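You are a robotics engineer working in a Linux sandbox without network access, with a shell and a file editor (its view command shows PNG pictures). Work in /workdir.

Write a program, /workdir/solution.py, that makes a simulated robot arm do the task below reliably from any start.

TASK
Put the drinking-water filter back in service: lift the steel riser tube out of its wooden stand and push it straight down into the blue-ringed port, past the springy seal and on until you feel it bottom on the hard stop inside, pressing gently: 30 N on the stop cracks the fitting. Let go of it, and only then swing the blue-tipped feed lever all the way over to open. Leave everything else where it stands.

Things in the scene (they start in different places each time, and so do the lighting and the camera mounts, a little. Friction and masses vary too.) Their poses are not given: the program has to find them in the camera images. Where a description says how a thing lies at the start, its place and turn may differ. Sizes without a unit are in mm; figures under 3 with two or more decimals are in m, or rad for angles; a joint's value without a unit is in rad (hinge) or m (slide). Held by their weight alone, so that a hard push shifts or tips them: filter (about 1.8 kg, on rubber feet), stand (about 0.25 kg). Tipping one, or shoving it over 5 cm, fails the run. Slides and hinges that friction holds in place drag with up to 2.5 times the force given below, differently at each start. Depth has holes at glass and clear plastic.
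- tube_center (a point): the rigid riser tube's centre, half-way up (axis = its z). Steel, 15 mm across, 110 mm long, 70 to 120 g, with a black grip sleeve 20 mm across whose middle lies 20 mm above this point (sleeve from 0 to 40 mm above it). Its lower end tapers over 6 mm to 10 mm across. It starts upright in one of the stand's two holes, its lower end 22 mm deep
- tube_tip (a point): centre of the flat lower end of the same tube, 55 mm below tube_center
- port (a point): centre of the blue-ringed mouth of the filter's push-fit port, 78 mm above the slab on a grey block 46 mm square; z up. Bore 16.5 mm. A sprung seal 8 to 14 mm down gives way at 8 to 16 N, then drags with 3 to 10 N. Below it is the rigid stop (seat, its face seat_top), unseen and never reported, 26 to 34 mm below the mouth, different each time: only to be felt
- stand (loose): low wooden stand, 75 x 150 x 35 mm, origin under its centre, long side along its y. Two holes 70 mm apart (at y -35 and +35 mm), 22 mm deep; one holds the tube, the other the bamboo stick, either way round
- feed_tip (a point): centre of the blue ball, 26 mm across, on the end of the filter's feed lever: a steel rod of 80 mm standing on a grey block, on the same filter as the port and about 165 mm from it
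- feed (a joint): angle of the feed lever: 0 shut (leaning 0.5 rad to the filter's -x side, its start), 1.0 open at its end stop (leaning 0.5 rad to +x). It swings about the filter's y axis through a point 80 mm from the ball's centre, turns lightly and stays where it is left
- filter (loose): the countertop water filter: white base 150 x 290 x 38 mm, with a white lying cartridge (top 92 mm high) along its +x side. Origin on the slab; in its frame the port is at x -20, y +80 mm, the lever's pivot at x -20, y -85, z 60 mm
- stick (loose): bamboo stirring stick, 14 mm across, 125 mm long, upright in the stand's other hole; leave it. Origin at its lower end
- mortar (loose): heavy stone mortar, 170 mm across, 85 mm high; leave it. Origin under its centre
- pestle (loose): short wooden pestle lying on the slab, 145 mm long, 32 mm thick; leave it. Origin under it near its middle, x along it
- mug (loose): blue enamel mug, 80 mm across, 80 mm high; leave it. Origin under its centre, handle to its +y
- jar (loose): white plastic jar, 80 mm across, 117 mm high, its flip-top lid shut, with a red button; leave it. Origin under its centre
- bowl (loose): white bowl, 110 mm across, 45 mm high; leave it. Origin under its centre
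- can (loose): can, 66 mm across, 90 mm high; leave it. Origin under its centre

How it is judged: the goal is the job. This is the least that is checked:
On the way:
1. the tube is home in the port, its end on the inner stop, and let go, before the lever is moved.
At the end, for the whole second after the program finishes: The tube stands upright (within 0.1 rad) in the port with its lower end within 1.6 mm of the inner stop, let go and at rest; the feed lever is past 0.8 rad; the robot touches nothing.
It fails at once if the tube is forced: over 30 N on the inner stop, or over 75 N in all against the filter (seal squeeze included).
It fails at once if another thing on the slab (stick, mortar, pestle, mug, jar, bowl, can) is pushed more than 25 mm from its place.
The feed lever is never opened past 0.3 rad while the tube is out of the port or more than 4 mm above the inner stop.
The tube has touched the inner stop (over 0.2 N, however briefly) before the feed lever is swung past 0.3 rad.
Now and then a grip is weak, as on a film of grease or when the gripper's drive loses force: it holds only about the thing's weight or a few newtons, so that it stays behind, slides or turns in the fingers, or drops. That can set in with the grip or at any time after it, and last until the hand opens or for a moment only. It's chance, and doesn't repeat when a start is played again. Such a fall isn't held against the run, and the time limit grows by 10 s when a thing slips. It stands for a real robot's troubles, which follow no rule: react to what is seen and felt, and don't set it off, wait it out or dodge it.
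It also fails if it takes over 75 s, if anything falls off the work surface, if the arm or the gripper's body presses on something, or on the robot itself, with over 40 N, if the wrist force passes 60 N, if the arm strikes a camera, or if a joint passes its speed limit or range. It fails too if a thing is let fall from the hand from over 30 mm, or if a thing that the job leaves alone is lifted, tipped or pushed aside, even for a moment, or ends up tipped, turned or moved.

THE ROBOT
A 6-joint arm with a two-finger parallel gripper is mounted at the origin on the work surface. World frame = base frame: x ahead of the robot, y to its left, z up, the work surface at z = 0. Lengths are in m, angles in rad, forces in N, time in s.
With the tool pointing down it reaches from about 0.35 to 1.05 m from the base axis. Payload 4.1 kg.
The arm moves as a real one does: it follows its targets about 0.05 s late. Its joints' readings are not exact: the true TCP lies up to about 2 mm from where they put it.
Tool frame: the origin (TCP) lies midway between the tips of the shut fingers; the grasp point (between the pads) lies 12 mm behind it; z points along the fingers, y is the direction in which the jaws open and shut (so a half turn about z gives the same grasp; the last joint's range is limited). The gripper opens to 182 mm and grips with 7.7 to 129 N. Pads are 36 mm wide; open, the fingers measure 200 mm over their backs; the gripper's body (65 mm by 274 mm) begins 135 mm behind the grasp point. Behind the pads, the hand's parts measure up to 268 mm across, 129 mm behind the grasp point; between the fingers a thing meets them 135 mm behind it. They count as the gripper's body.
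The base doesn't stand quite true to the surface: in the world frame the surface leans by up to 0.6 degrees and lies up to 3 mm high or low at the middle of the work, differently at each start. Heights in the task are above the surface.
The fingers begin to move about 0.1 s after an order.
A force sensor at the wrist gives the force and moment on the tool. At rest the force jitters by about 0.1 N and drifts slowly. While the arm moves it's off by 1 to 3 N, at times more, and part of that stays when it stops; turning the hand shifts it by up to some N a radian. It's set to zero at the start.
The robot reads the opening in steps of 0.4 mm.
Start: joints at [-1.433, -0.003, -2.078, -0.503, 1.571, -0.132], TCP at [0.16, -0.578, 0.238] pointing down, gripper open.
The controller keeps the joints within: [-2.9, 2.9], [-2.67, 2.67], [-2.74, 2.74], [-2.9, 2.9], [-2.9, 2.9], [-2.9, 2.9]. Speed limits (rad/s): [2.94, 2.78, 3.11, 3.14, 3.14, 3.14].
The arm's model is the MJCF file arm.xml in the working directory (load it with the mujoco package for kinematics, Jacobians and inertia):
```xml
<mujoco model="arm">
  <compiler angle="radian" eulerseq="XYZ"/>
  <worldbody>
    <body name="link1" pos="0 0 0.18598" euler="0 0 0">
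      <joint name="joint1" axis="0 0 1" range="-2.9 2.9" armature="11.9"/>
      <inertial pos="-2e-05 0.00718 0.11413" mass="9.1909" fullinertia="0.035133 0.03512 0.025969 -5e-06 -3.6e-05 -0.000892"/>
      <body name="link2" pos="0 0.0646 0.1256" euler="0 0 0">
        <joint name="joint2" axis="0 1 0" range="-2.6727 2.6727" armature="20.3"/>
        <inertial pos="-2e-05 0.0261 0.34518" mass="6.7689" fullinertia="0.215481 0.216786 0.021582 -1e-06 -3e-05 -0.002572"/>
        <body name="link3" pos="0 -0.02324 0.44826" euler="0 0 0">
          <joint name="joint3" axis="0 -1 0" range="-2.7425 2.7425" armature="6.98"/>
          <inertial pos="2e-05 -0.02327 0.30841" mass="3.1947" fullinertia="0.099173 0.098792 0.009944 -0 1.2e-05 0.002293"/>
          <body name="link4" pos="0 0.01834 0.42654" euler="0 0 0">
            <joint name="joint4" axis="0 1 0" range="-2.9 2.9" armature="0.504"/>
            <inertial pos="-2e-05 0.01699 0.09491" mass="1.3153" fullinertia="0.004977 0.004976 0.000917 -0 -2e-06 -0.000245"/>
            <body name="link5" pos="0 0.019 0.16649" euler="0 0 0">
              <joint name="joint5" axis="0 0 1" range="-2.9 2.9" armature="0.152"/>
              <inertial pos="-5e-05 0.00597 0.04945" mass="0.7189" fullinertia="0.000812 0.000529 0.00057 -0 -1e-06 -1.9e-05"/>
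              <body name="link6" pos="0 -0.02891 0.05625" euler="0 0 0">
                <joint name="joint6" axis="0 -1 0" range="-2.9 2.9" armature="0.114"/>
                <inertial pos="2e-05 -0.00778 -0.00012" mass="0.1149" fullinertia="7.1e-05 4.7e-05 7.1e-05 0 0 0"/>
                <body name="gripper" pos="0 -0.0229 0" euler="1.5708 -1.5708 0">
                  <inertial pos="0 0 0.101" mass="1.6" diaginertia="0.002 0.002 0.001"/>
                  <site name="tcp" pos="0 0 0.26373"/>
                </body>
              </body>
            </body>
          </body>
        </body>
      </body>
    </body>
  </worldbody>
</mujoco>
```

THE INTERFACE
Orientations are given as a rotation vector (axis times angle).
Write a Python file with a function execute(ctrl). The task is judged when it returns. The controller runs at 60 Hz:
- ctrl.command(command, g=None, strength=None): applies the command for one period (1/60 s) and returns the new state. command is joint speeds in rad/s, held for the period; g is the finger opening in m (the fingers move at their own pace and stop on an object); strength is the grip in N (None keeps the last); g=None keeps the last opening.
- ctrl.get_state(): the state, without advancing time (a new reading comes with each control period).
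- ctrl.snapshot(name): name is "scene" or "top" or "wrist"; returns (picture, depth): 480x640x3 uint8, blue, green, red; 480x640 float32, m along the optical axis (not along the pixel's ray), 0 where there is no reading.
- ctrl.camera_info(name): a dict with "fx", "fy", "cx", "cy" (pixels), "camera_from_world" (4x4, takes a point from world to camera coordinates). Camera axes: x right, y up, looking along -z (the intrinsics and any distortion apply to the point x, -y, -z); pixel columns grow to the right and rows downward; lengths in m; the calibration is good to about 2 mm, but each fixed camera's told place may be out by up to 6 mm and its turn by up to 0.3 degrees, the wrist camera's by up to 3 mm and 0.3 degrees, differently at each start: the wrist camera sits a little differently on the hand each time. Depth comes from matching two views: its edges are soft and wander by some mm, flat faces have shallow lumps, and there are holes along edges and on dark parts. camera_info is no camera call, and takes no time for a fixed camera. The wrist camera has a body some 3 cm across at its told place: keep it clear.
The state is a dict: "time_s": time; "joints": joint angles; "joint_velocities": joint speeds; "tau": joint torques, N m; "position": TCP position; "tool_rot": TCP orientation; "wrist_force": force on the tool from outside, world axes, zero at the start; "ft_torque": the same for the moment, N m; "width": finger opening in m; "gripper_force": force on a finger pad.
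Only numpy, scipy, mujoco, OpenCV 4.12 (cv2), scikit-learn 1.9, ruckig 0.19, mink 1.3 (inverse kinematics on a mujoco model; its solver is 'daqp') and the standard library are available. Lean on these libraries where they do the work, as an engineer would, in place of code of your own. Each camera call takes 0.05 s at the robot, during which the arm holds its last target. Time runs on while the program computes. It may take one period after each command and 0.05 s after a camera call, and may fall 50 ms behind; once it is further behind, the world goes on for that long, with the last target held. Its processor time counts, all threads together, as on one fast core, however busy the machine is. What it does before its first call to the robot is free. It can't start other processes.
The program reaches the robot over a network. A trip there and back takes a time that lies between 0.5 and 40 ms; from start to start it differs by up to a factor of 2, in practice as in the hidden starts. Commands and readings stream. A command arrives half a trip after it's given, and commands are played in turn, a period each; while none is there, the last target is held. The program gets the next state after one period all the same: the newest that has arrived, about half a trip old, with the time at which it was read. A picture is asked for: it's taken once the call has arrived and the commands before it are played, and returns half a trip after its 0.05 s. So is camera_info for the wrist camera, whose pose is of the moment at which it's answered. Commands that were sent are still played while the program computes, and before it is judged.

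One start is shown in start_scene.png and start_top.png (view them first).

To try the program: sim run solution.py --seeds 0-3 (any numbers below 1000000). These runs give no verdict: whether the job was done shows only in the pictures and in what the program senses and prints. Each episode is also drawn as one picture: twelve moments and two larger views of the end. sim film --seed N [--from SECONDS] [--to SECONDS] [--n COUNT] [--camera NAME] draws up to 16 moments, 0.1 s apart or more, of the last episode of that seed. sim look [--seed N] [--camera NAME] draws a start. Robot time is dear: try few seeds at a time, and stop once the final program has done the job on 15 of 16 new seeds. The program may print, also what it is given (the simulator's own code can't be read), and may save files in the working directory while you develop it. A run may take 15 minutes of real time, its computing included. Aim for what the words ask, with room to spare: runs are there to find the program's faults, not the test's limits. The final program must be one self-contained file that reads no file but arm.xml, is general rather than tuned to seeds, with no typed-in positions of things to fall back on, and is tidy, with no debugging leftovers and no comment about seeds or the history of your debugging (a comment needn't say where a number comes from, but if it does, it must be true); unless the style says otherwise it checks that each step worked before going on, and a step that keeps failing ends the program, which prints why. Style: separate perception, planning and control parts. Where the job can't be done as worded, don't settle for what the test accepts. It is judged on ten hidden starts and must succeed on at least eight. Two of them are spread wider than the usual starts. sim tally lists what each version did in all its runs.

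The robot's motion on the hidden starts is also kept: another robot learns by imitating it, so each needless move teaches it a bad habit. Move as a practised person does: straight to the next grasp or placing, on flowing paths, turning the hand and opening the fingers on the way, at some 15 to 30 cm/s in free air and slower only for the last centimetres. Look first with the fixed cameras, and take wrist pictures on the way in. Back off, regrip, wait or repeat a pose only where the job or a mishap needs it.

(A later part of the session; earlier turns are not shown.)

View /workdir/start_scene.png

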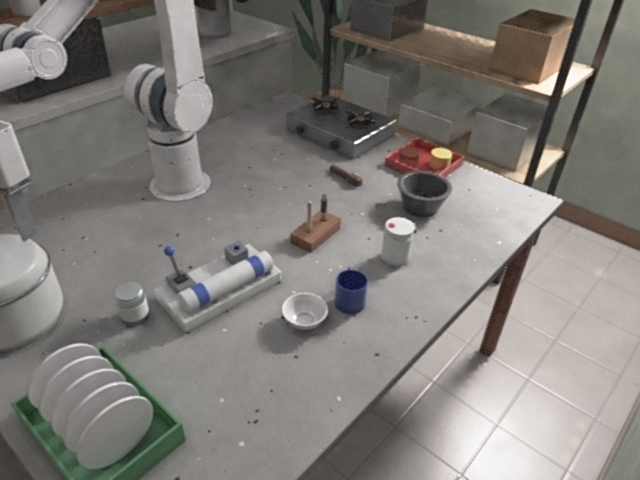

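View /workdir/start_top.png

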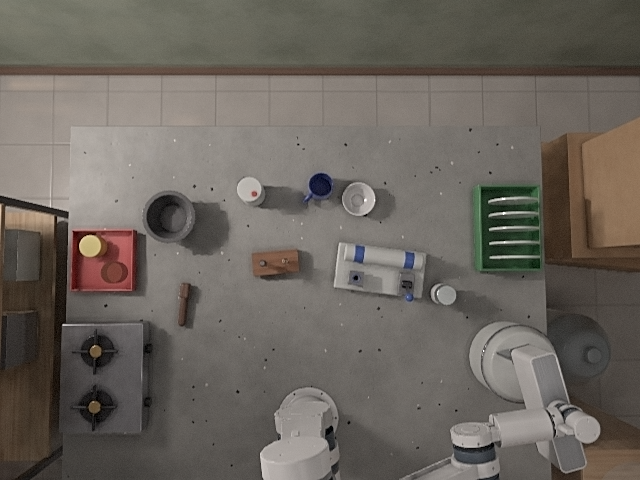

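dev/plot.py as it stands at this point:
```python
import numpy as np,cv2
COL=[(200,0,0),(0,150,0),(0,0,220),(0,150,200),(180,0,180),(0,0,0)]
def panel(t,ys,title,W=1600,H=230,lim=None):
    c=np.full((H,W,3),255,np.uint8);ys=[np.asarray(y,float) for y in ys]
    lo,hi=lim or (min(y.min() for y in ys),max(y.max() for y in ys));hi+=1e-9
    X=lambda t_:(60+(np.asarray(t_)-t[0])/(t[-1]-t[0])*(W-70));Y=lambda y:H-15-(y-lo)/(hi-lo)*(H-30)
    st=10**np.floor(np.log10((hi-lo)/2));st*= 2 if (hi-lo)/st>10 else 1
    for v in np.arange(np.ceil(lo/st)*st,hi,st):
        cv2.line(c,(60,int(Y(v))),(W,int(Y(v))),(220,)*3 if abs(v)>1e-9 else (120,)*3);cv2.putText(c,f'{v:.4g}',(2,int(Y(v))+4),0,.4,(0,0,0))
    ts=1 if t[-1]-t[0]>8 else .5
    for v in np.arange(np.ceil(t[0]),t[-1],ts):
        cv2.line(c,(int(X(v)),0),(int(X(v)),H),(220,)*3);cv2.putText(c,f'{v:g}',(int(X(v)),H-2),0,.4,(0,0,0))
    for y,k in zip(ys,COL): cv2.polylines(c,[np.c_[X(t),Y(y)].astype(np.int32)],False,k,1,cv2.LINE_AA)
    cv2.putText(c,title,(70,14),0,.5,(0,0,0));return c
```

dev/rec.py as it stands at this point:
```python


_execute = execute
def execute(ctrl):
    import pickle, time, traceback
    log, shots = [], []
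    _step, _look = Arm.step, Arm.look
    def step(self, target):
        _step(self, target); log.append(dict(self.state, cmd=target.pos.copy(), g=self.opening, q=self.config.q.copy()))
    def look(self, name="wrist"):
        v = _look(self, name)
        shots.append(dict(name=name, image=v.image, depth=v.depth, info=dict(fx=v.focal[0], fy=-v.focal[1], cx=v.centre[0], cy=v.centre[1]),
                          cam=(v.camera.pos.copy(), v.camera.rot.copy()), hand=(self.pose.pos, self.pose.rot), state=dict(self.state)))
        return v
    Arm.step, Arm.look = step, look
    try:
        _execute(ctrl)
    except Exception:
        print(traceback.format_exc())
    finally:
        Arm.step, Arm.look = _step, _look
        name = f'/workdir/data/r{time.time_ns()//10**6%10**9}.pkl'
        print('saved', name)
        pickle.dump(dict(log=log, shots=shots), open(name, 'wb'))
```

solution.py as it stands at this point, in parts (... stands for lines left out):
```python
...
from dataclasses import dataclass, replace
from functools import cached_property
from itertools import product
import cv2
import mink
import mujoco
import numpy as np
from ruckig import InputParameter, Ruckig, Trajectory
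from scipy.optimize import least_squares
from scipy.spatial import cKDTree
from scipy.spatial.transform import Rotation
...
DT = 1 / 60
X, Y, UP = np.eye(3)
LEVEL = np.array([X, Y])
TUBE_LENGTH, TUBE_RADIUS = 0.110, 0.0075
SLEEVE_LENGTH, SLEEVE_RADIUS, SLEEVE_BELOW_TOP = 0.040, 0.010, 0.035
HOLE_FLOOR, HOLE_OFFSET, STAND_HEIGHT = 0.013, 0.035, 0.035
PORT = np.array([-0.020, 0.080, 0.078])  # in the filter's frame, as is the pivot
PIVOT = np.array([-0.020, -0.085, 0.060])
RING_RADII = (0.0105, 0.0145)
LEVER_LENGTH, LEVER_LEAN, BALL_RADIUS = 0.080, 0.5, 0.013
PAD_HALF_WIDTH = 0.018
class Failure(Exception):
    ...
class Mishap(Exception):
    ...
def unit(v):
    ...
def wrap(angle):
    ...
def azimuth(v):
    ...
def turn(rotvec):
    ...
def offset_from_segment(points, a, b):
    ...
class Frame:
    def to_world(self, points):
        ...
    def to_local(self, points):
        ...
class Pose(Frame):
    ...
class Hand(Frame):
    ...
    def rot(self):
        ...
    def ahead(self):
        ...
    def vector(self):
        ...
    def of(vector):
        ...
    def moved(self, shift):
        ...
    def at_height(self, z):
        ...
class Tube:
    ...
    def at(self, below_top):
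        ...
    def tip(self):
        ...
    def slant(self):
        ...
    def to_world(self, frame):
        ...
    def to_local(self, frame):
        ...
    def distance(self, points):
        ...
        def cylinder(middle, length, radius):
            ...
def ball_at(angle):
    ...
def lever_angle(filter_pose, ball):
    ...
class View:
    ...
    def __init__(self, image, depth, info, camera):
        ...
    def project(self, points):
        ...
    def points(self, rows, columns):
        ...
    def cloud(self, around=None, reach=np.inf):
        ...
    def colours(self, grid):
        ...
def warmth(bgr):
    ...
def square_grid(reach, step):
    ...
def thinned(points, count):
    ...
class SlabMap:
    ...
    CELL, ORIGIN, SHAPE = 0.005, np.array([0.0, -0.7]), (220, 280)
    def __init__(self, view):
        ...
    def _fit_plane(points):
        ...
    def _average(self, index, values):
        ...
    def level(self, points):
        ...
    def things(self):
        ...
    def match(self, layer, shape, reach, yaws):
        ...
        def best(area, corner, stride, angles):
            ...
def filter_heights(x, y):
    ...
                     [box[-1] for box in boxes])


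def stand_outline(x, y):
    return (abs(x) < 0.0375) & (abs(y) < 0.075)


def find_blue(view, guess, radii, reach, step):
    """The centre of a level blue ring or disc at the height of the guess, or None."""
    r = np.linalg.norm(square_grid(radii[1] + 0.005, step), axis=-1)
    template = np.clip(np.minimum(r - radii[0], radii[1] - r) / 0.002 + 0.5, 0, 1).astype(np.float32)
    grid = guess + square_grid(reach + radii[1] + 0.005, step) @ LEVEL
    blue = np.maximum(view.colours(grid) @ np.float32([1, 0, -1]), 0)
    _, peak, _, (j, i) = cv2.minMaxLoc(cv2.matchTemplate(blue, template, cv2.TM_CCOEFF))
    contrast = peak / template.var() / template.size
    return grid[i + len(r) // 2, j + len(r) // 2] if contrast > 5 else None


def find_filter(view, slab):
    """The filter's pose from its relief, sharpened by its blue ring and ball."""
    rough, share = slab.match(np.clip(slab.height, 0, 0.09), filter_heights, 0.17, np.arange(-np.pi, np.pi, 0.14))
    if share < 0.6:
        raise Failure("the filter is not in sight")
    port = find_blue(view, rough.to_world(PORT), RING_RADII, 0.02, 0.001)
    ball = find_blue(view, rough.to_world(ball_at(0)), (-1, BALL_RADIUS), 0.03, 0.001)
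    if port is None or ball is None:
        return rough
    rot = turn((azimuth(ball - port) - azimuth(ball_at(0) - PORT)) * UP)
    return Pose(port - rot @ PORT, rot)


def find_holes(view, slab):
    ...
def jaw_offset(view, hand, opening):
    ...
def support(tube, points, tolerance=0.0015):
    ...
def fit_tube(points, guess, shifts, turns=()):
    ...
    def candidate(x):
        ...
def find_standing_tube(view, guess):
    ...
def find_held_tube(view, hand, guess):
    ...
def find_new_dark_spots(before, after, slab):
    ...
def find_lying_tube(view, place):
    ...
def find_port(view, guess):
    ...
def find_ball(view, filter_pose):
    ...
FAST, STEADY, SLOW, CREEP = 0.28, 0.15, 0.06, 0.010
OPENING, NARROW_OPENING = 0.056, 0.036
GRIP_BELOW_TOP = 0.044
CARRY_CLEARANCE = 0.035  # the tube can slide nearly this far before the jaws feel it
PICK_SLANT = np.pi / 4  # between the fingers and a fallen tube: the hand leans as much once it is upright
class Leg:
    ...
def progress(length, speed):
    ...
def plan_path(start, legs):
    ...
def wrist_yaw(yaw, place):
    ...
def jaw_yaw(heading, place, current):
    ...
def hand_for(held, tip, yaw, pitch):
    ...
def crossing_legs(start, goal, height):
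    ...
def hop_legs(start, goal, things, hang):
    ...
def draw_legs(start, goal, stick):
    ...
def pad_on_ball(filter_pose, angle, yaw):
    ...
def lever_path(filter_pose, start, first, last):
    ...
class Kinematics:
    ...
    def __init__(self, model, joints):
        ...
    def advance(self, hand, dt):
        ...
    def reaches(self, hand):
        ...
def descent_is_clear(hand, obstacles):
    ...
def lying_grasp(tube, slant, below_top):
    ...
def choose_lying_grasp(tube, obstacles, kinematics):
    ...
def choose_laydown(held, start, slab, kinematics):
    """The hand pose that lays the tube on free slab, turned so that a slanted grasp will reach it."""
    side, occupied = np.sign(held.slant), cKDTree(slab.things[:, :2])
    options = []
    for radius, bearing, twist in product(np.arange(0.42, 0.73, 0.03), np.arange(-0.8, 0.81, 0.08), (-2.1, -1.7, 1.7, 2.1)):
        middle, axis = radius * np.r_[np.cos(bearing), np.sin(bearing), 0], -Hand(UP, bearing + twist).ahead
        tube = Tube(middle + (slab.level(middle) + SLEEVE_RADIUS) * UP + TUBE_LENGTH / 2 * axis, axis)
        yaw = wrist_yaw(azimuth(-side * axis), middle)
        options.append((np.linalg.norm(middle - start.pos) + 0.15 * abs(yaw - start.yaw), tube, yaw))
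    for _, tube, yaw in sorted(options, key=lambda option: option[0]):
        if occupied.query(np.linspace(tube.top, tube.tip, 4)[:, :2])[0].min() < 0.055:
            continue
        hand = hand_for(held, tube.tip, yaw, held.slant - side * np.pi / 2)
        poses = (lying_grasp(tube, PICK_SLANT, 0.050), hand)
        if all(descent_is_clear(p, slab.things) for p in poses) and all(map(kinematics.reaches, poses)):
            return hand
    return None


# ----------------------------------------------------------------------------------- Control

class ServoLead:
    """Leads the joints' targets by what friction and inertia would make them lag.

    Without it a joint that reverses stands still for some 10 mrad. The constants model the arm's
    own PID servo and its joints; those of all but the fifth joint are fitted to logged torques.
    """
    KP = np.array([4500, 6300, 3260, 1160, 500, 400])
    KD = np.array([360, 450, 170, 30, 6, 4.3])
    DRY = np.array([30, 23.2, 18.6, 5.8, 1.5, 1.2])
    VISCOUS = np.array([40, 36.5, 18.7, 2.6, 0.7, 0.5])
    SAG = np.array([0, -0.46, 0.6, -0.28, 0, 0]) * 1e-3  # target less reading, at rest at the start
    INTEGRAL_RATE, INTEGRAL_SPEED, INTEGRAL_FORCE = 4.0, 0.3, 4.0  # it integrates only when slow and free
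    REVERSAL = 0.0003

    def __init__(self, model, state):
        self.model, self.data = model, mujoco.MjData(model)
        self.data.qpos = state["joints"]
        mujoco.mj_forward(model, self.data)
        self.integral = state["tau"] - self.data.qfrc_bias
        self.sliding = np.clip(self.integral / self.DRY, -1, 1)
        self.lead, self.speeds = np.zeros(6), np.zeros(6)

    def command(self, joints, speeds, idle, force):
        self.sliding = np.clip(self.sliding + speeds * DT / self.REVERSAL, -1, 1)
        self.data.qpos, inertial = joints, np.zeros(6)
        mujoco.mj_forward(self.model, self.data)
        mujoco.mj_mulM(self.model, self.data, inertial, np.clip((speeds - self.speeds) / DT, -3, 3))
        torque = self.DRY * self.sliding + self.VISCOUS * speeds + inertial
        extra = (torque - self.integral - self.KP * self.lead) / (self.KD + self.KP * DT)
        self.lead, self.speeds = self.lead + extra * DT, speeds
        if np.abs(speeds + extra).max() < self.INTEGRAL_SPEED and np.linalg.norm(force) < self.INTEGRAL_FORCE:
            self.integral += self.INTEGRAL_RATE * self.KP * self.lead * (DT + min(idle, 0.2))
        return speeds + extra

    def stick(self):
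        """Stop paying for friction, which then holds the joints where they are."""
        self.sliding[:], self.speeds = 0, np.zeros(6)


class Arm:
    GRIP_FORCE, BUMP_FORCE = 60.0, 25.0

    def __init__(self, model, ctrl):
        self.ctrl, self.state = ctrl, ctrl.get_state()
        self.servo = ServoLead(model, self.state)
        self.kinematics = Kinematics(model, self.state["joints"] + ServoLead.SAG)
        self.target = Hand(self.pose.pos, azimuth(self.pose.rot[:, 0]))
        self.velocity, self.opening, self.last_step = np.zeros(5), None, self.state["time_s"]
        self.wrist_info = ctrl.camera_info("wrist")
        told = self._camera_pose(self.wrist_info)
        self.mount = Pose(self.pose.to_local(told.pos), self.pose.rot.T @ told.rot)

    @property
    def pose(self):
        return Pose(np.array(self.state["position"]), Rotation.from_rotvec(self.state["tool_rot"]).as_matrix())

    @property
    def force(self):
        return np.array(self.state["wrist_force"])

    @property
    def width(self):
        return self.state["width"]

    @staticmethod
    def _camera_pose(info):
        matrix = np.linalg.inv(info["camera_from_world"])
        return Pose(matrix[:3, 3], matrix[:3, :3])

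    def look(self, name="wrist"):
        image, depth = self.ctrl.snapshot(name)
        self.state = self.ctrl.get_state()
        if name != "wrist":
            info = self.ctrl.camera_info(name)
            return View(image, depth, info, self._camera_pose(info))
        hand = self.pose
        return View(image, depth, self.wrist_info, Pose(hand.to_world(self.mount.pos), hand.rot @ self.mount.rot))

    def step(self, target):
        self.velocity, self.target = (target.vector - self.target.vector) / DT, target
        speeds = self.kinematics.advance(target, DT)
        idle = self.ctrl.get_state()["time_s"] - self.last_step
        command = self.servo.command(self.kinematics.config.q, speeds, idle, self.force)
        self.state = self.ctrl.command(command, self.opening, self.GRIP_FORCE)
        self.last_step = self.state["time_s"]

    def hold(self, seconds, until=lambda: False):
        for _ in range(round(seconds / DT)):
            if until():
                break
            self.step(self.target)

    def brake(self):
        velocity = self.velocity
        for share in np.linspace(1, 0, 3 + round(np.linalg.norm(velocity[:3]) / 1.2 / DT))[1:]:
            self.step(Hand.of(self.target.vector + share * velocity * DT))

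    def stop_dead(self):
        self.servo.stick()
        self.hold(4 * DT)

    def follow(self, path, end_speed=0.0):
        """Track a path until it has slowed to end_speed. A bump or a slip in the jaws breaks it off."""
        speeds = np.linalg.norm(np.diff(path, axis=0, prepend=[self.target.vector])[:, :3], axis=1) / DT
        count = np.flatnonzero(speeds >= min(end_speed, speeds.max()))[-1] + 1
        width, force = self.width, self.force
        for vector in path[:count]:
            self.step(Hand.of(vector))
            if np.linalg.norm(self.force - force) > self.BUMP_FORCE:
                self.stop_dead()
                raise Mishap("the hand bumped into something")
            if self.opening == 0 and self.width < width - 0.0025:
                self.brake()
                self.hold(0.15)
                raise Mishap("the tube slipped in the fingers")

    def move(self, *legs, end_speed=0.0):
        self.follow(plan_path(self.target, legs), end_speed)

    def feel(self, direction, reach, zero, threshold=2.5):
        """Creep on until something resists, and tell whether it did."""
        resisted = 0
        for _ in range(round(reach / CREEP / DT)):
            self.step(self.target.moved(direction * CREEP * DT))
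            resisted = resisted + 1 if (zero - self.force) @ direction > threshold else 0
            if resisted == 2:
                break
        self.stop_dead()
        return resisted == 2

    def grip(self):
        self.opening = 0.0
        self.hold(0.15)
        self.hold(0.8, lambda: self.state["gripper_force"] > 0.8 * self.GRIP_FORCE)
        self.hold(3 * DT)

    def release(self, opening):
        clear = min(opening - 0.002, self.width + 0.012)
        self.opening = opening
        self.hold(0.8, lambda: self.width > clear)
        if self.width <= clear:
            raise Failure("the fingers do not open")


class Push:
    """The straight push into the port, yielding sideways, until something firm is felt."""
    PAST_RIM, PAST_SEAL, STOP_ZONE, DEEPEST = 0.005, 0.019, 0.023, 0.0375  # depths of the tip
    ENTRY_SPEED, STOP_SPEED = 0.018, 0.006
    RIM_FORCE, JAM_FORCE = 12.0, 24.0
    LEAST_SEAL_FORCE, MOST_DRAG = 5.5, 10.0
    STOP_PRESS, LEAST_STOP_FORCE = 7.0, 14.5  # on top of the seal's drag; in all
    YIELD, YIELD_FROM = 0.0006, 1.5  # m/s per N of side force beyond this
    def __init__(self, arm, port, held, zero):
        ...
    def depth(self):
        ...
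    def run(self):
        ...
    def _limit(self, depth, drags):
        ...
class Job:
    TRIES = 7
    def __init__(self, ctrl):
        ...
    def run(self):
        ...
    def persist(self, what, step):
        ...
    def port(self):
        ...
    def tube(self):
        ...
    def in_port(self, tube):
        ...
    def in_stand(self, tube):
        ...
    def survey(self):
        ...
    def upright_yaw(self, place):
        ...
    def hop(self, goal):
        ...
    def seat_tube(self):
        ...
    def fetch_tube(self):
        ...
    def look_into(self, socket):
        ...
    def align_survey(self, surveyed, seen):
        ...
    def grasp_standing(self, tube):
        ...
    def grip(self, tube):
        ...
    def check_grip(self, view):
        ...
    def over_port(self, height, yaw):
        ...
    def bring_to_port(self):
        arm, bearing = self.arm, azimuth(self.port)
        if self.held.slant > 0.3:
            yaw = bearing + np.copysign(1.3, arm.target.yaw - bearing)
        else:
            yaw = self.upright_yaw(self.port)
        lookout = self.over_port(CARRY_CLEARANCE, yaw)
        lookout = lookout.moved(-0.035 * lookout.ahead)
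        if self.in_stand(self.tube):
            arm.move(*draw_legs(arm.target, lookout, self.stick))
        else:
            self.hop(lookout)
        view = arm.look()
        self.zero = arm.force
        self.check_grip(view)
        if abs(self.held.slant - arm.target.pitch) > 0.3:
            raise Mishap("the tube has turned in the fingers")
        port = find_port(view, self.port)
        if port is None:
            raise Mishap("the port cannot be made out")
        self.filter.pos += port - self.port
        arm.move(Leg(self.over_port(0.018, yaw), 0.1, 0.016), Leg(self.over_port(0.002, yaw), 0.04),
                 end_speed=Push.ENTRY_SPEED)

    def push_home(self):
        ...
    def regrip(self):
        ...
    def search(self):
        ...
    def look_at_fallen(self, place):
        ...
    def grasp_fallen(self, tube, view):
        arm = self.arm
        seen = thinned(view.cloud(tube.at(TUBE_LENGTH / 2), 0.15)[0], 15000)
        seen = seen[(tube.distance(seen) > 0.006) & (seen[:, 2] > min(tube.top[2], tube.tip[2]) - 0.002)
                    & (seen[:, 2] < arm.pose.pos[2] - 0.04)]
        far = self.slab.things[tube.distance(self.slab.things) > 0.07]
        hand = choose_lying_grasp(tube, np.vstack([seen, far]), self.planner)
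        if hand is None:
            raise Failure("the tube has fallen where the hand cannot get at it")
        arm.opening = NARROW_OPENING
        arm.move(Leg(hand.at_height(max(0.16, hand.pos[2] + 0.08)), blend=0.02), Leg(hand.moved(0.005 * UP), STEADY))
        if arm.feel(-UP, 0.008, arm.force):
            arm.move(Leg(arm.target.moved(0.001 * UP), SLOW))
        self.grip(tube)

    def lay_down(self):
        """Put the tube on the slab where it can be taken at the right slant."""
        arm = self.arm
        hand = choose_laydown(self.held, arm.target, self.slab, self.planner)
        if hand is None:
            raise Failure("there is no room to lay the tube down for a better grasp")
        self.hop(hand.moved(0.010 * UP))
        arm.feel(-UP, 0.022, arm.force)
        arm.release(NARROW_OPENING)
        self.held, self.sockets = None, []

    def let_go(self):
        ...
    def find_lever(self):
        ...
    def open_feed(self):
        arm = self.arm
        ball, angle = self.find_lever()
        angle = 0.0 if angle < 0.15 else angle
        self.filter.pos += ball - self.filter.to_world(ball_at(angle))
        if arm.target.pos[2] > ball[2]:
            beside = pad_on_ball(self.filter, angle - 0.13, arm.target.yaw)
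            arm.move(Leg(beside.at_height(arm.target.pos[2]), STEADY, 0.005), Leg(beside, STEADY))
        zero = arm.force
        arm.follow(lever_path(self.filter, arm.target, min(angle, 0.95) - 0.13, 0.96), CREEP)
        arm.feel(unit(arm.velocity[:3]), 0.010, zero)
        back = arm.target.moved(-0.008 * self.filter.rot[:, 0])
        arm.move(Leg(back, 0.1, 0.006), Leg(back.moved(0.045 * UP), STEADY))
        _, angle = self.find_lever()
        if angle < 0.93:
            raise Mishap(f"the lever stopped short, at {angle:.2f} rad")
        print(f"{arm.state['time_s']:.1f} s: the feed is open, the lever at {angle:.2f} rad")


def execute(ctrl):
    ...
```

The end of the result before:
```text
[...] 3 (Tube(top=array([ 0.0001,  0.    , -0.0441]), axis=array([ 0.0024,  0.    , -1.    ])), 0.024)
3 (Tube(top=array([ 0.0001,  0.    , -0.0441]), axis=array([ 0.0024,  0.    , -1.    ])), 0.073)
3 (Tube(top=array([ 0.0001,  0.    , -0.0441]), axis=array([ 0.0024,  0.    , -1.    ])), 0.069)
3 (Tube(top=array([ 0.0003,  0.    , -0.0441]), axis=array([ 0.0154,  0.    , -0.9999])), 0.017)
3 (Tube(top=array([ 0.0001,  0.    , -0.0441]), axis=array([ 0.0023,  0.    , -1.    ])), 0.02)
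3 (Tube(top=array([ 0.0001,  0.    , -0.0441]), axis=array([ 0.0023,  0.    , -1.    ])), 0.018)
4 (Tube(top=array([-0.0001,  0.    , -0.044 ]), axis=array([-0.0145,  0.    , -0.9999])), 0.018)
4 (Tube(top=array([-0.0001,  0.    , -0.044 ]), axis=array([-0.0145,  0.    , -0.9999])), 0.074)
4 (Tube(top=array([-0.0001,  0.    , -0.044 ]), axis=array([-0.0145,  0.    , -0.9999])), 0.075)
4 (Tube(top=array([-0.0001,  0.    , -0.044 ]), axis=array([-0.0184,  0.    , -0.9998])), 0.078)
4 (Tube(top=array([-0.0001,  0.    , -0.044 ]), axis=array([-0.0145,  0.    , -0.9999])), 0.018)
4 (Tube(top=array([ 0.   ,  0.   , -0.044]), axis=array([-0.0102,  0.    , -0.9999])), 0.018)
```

```bash
cd /workdir; sed 's/    return grid\[i + len(r)/    print("contrast",round(float(contrast),1))\n&/' solution.py > /tmp/solution.py; python - <<'E'
import sys,glob,pickle;sys.path.insert(0,'/tmp')
from solution import *
def V(im,d,info,*a): return View(im,d,info,Arm._camera_pose(info))
for f in sorted(glob.glob('data/g*')):
    o=pickle.load(open(f,'rb'));top=V(*o['top']);F=find_filter(top,SlabMap(top))
for f in sorted(glob.glob('data/e1*')):
    o=pickle.load(open(f,'rb'));S=o['shots'];find_port(V(*S['p1']),o['port']);print('absent');find_port(V(*S['p1']),o['port']-.06*Y)
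E
```

```text
contrast 7.2
contrast 39.5
contrast 4.9
contrast 34.8
contrast 7.2
contrast 35.8
contrast 5.5
contrast 33.2
contrast 7.2
contrast 32.7
contrast 7.2
contrast 35.2
contrast 3.9
contrast 24.4
contrast 8.6
contrast 42.1
contrast 36.8
contrast 36.8
absent
contrast 0.3
contrast 39.6
contrast 39.4
absent
contrast 3.5
```

```bash
cd /workdir; python - <<'E'
s=open('solution.py').read()
s=s.replace("def find_blue(view, guess, radii, reach, step):","def find_blue(view, guess, radii, reach, step, least_contrast=12):").replace("if contrast > 5 else","if contrast > least_contrast else")
s=s.replace("RING_RADII, 0.02, 0.001)","RING_RADII, 0.02, 0.001, least_contrast=2)")
open('solution.py','w').write(s)
s=open('dev/rec.py').read()
s=s.replace("q=self.config.q.copy()","q=self.kinematics.config.q.copy(), u=self.kinematics.config.q+self.servo.lead")
open('dev/rec.py','w').write(s)
E
cat solution.py dev/rec.py > dev/run.py; sim run dev/run.py --seeds 2-5
```

```text
seed 2: ran (17.94 s, 0.18 s of it while the program computed)
  peaks (forces smoothed over 0.04 s; joint_speed as a share of its limit): {'wrist_N': 21.28, 'joint_speed': 0.27}
  printed:
    12.5 s: the tube is on the stop, 32.5 mm deep
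    16.6 s: the feed is open, the lever at 1.00 rad
    saved /workdir/data/r219510456.pkl
seed 3: ran (16.87 s, 0.24 s of it while the program computed)
  peaks (forces smoothed over 0.04 s; joint_speed as a share of its limit): {'wrist_N': 21.36, 'joint_speed': 0.24}
  printed:
    11.4 s: the tube is on the stop, 31.1 mm deep
    15.5 s: the feed is open, the lever at 1.00 rad
    saved /workdir/data/r219506863.pkl
seed 4: ran (17.8 s, 0.23 s of it while the program computed)
  peaks (forces smoothed over 0.04 s; joint_speed as a share of its limit): {'wrist_N': 18.59, 'joint_speed': 0.27}
  printed:
    12.4 s: the tube is on the stop, 34.2 mm deep
    16.4 s: the feed is open, the lever at 1.00 rad
    saved /workdir/data/r219510196.pkl
seed 5: ran (18.06 s, 0.19 s of it while the program computed)
  peaks (forces smoothed over 0.04 s; joint_speed as a share of its limit): {'wrist_N': 20.99, 'joint_speed': 0.27}
  printed:
    12.7 s: the tube is on the stop, 30.4 mm deep
    16.8 s: the feed is open, the lever at 1.00 rad
    saved /workdir/data/r219507903.pkl
seed 2 drawn, picture: /workdir/pics/film_16_2.png
seed 3 drawn, picture: /workdir/pics/film_16_3.png
seed 4 drawn, picture: /workdir/pics/film_16_4.png
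seed 5 drawn, picture: /workdir/pics/film_16_5.png
4 run
```

```bash
cd /workdir; cat > dev/pm.py <<'E'
import pickle,sys;sys.path.insert(0,'dev')
from plot import *
P=[]
for f in sys.argv[1:]:
    L=pickle.load(open(f,'rb'))['log'];L=[l for l in L if l['time_s']>3.5]
    g=lambda k:np.array([l[k] for l in L]);t=g('time_s');c=g('cmd');x=g('position')
    e=x-np.stack([np.interp(t-.048,t,c[:,k]) for k in range(3)],1);sp=np.linalg.norm(np.gradient(x,t,axis=0),axis=1)
    P+=[panel(t,list(g('wrist_force').T)+[sp*50],f,H=280),panel(t,e.T*1000,'err',lim=(-3,3),H=130)]
cv2.imwrite('pics/a.png',np.vstack(P))
E
python dev/pm.py data/r2195*.pkl
```

View /workdir/pics/a.png

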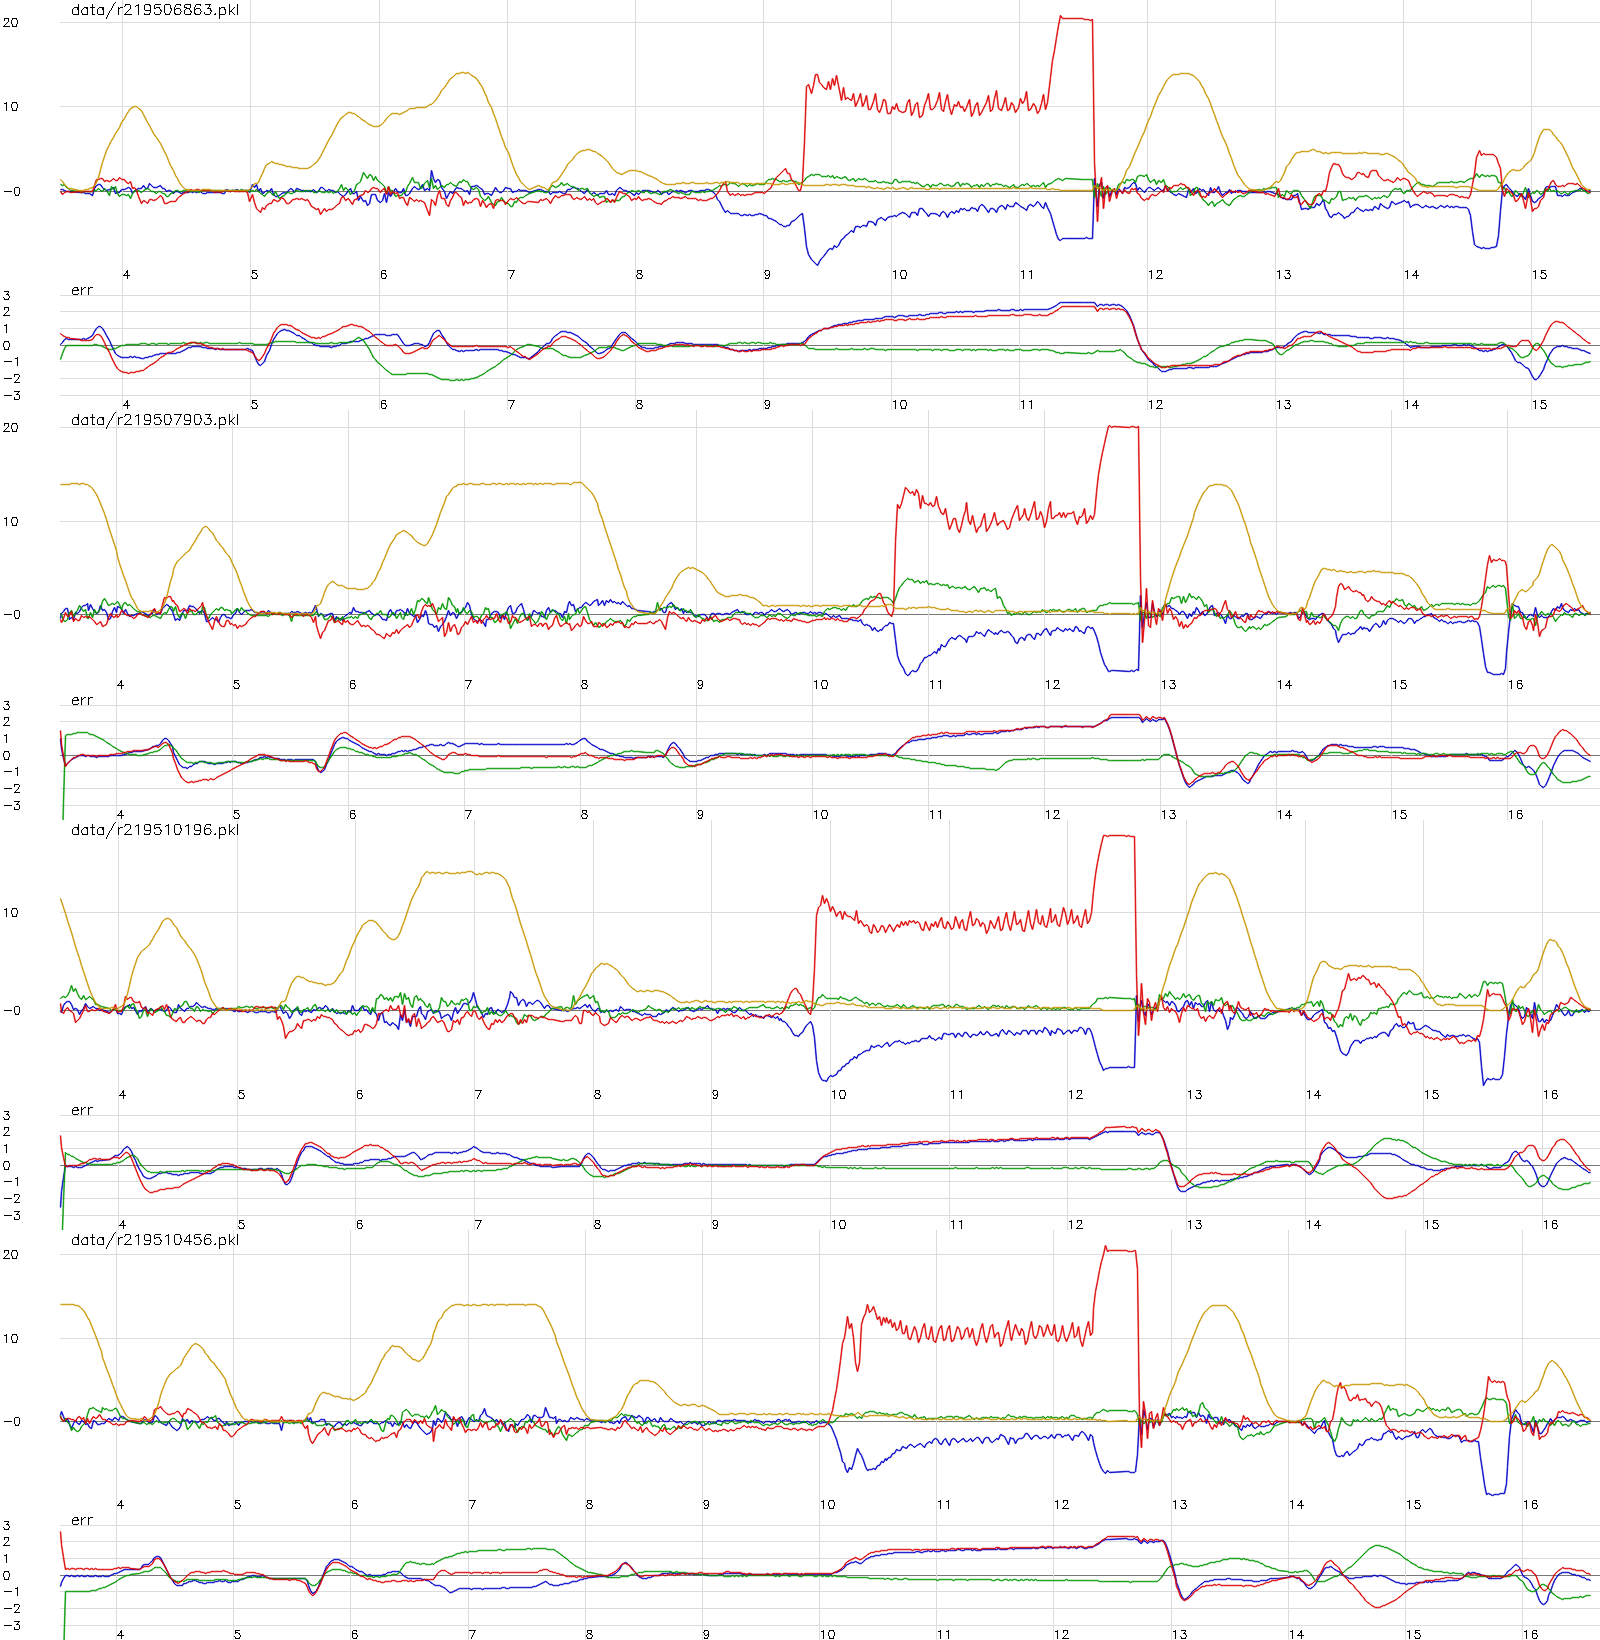

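```bash
cd /workdir; python - <<'E'
s=open('solution.py').read()
s=s.replace('''    def feel(self, direction, reach, zero, threshold=2.5):
        """Creep on until something resists, and tell whether it did."""
        resisted = 0
        for _ in range(round(reach / CREEP / DT)):
            self.step(self.target.moved(direction * CREEP * DT))
            resisted = resisted + 1 if (zero - self.force) @ direction > threshold else 0
            if resisted == 2:
                break
        self.stop_dead()
        return resisted == 2
''','''    def feel(self, direction, reach):
        """Creep on until the resistance rises, and tell whether it did."""
        resistance, touched = [], False
        while not touched and len(resistance) * CREEP * DT < reach:
            self.step(self.target.moved(direction * CREEP * DT))
            resistance.append(-self.force @ direction)
            touched = min(resistance[-2:]) > np.median(resistance) + self.TOUCH_FORCE
        self.stop_dead()
        return touched
''')
s=s.replace("GRIP_FORCE, BUMP_FORCE = 60.0, 25.0","GRIP_FORCE, BUMP_FORCE, TOUCH_FORCE = 60.0, 25.0, 2.0")
s=s.replace("0.008, arm.force)","0.008)").replace("0.022, arm.force)","0.022)").replace("0.010, zero)","0.010)").replace("        zero = arm.force\n        arm.follow","        arm.follow")
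s=s.replace("min(angle, 0.95) - 0.13, 0.96)","min(angle, 0.95) - 0.13, 0.95)")
s=s.replace("STOP_PRESS, LEAST_STOP_FORCE = 7.0, 14.5","STOP_PRESS, LEAST_STOP_FORCE = 6.0, 15.0")
open('solution.py','w').write(s)
E
cat > dev/inject.py <<'E'


class Faulty:
    """Development only: loosens the fingers once, to exercise the recovery code."""
    def __init__(self, ctrl, mode):
        self.c, self.mode, self.left, self.done, self.p0 = ctrl, mode, 0, False, None
    def __getattr__(self, k): return getattr(self.c, k)
    def command(self, v, g=None, strength=None):
        s = self.c.get_state(); kind, at, ticks, gap = self.mode
        if g == 0 and s['gripper_force'] > 30 and self.p0 is None: self.p0 = s['position'].copy()
        if self.p0 is not None and not self.done:
            d = s['position'] - self.p0
            if (kind == 'carry' and np.linalg.norm(d[:2]) > at) or (kind == 'lift' and d[2] > at) or (kind == 'push' and np.linalg.norm(d[:2]) > .1 and s['wrist_force'][2] > at):
                self.done, self.left = True, ticks; print('inject', self.mode, round(s['time_s'], 2))
        if self.left > 0:
            self.left -= 1
            if g == 0: g = gap
            else: self.left = 0
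        return self.c.command(v, g, strength)
_inner = execute
def execute(ctrl):
    s = ctrl.camera_info('top')['camera_from_world']
    _inner(Faulty(ctrl, MODES[int(abs(s[0, 3]) * 1e5) % len(MODES)]))
E
mk(){ cat solution.py dev/rec.py dev/inject.py > dev/run.py; echo "MODES=$1" >> dev/run.py; }; mk "[('carry',.08,14,.03)]"; sim run dev/run.py --seeds 0,2
```

```text
seed 0: ran (33.16 s, 0.42 s of it while the program computed)
  peaks (forces smoothed over 0.04 s; joint_speed as a share of its limit): {'wrist_N': 20.24, 'joint_speed': 0.54}
  printed:
    inject ('carry', 0.08, 14, 0.03) 7.08
    7.9 s: the tube slipped in the fingers
    26.3 s: the tube is on the stop, 29.6 mm deep
    31.7 s: the feed is open, the lever at 0.99 rad
    saved /workdir/data/r219604112.pkl
seed 2: ran (37.5 s, 0.51 s of it while the program computed)
  peaks (forces smoothed over 0.04 s; joint_speed as a share of its limit): {'wrist_N': 20.65, 'joint_speed': 0.52}
  printed:
    inject ('carry', 0.08, 14, 0.03) 6.88
    7.7 s: the tube slipped in the fingers
    30.7 s: the tube is on the stop, 32.4 mm deep
    36.1 s: the feed is open, the lever at 1.00 rad
    saved /workdir/data/r219610906.pkl
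seed 0 drawn, picture: /workdir/pics/film_18_0.png
seed 2 drawn, picture: /workdir/pics/film_18_2.png
2 run
```

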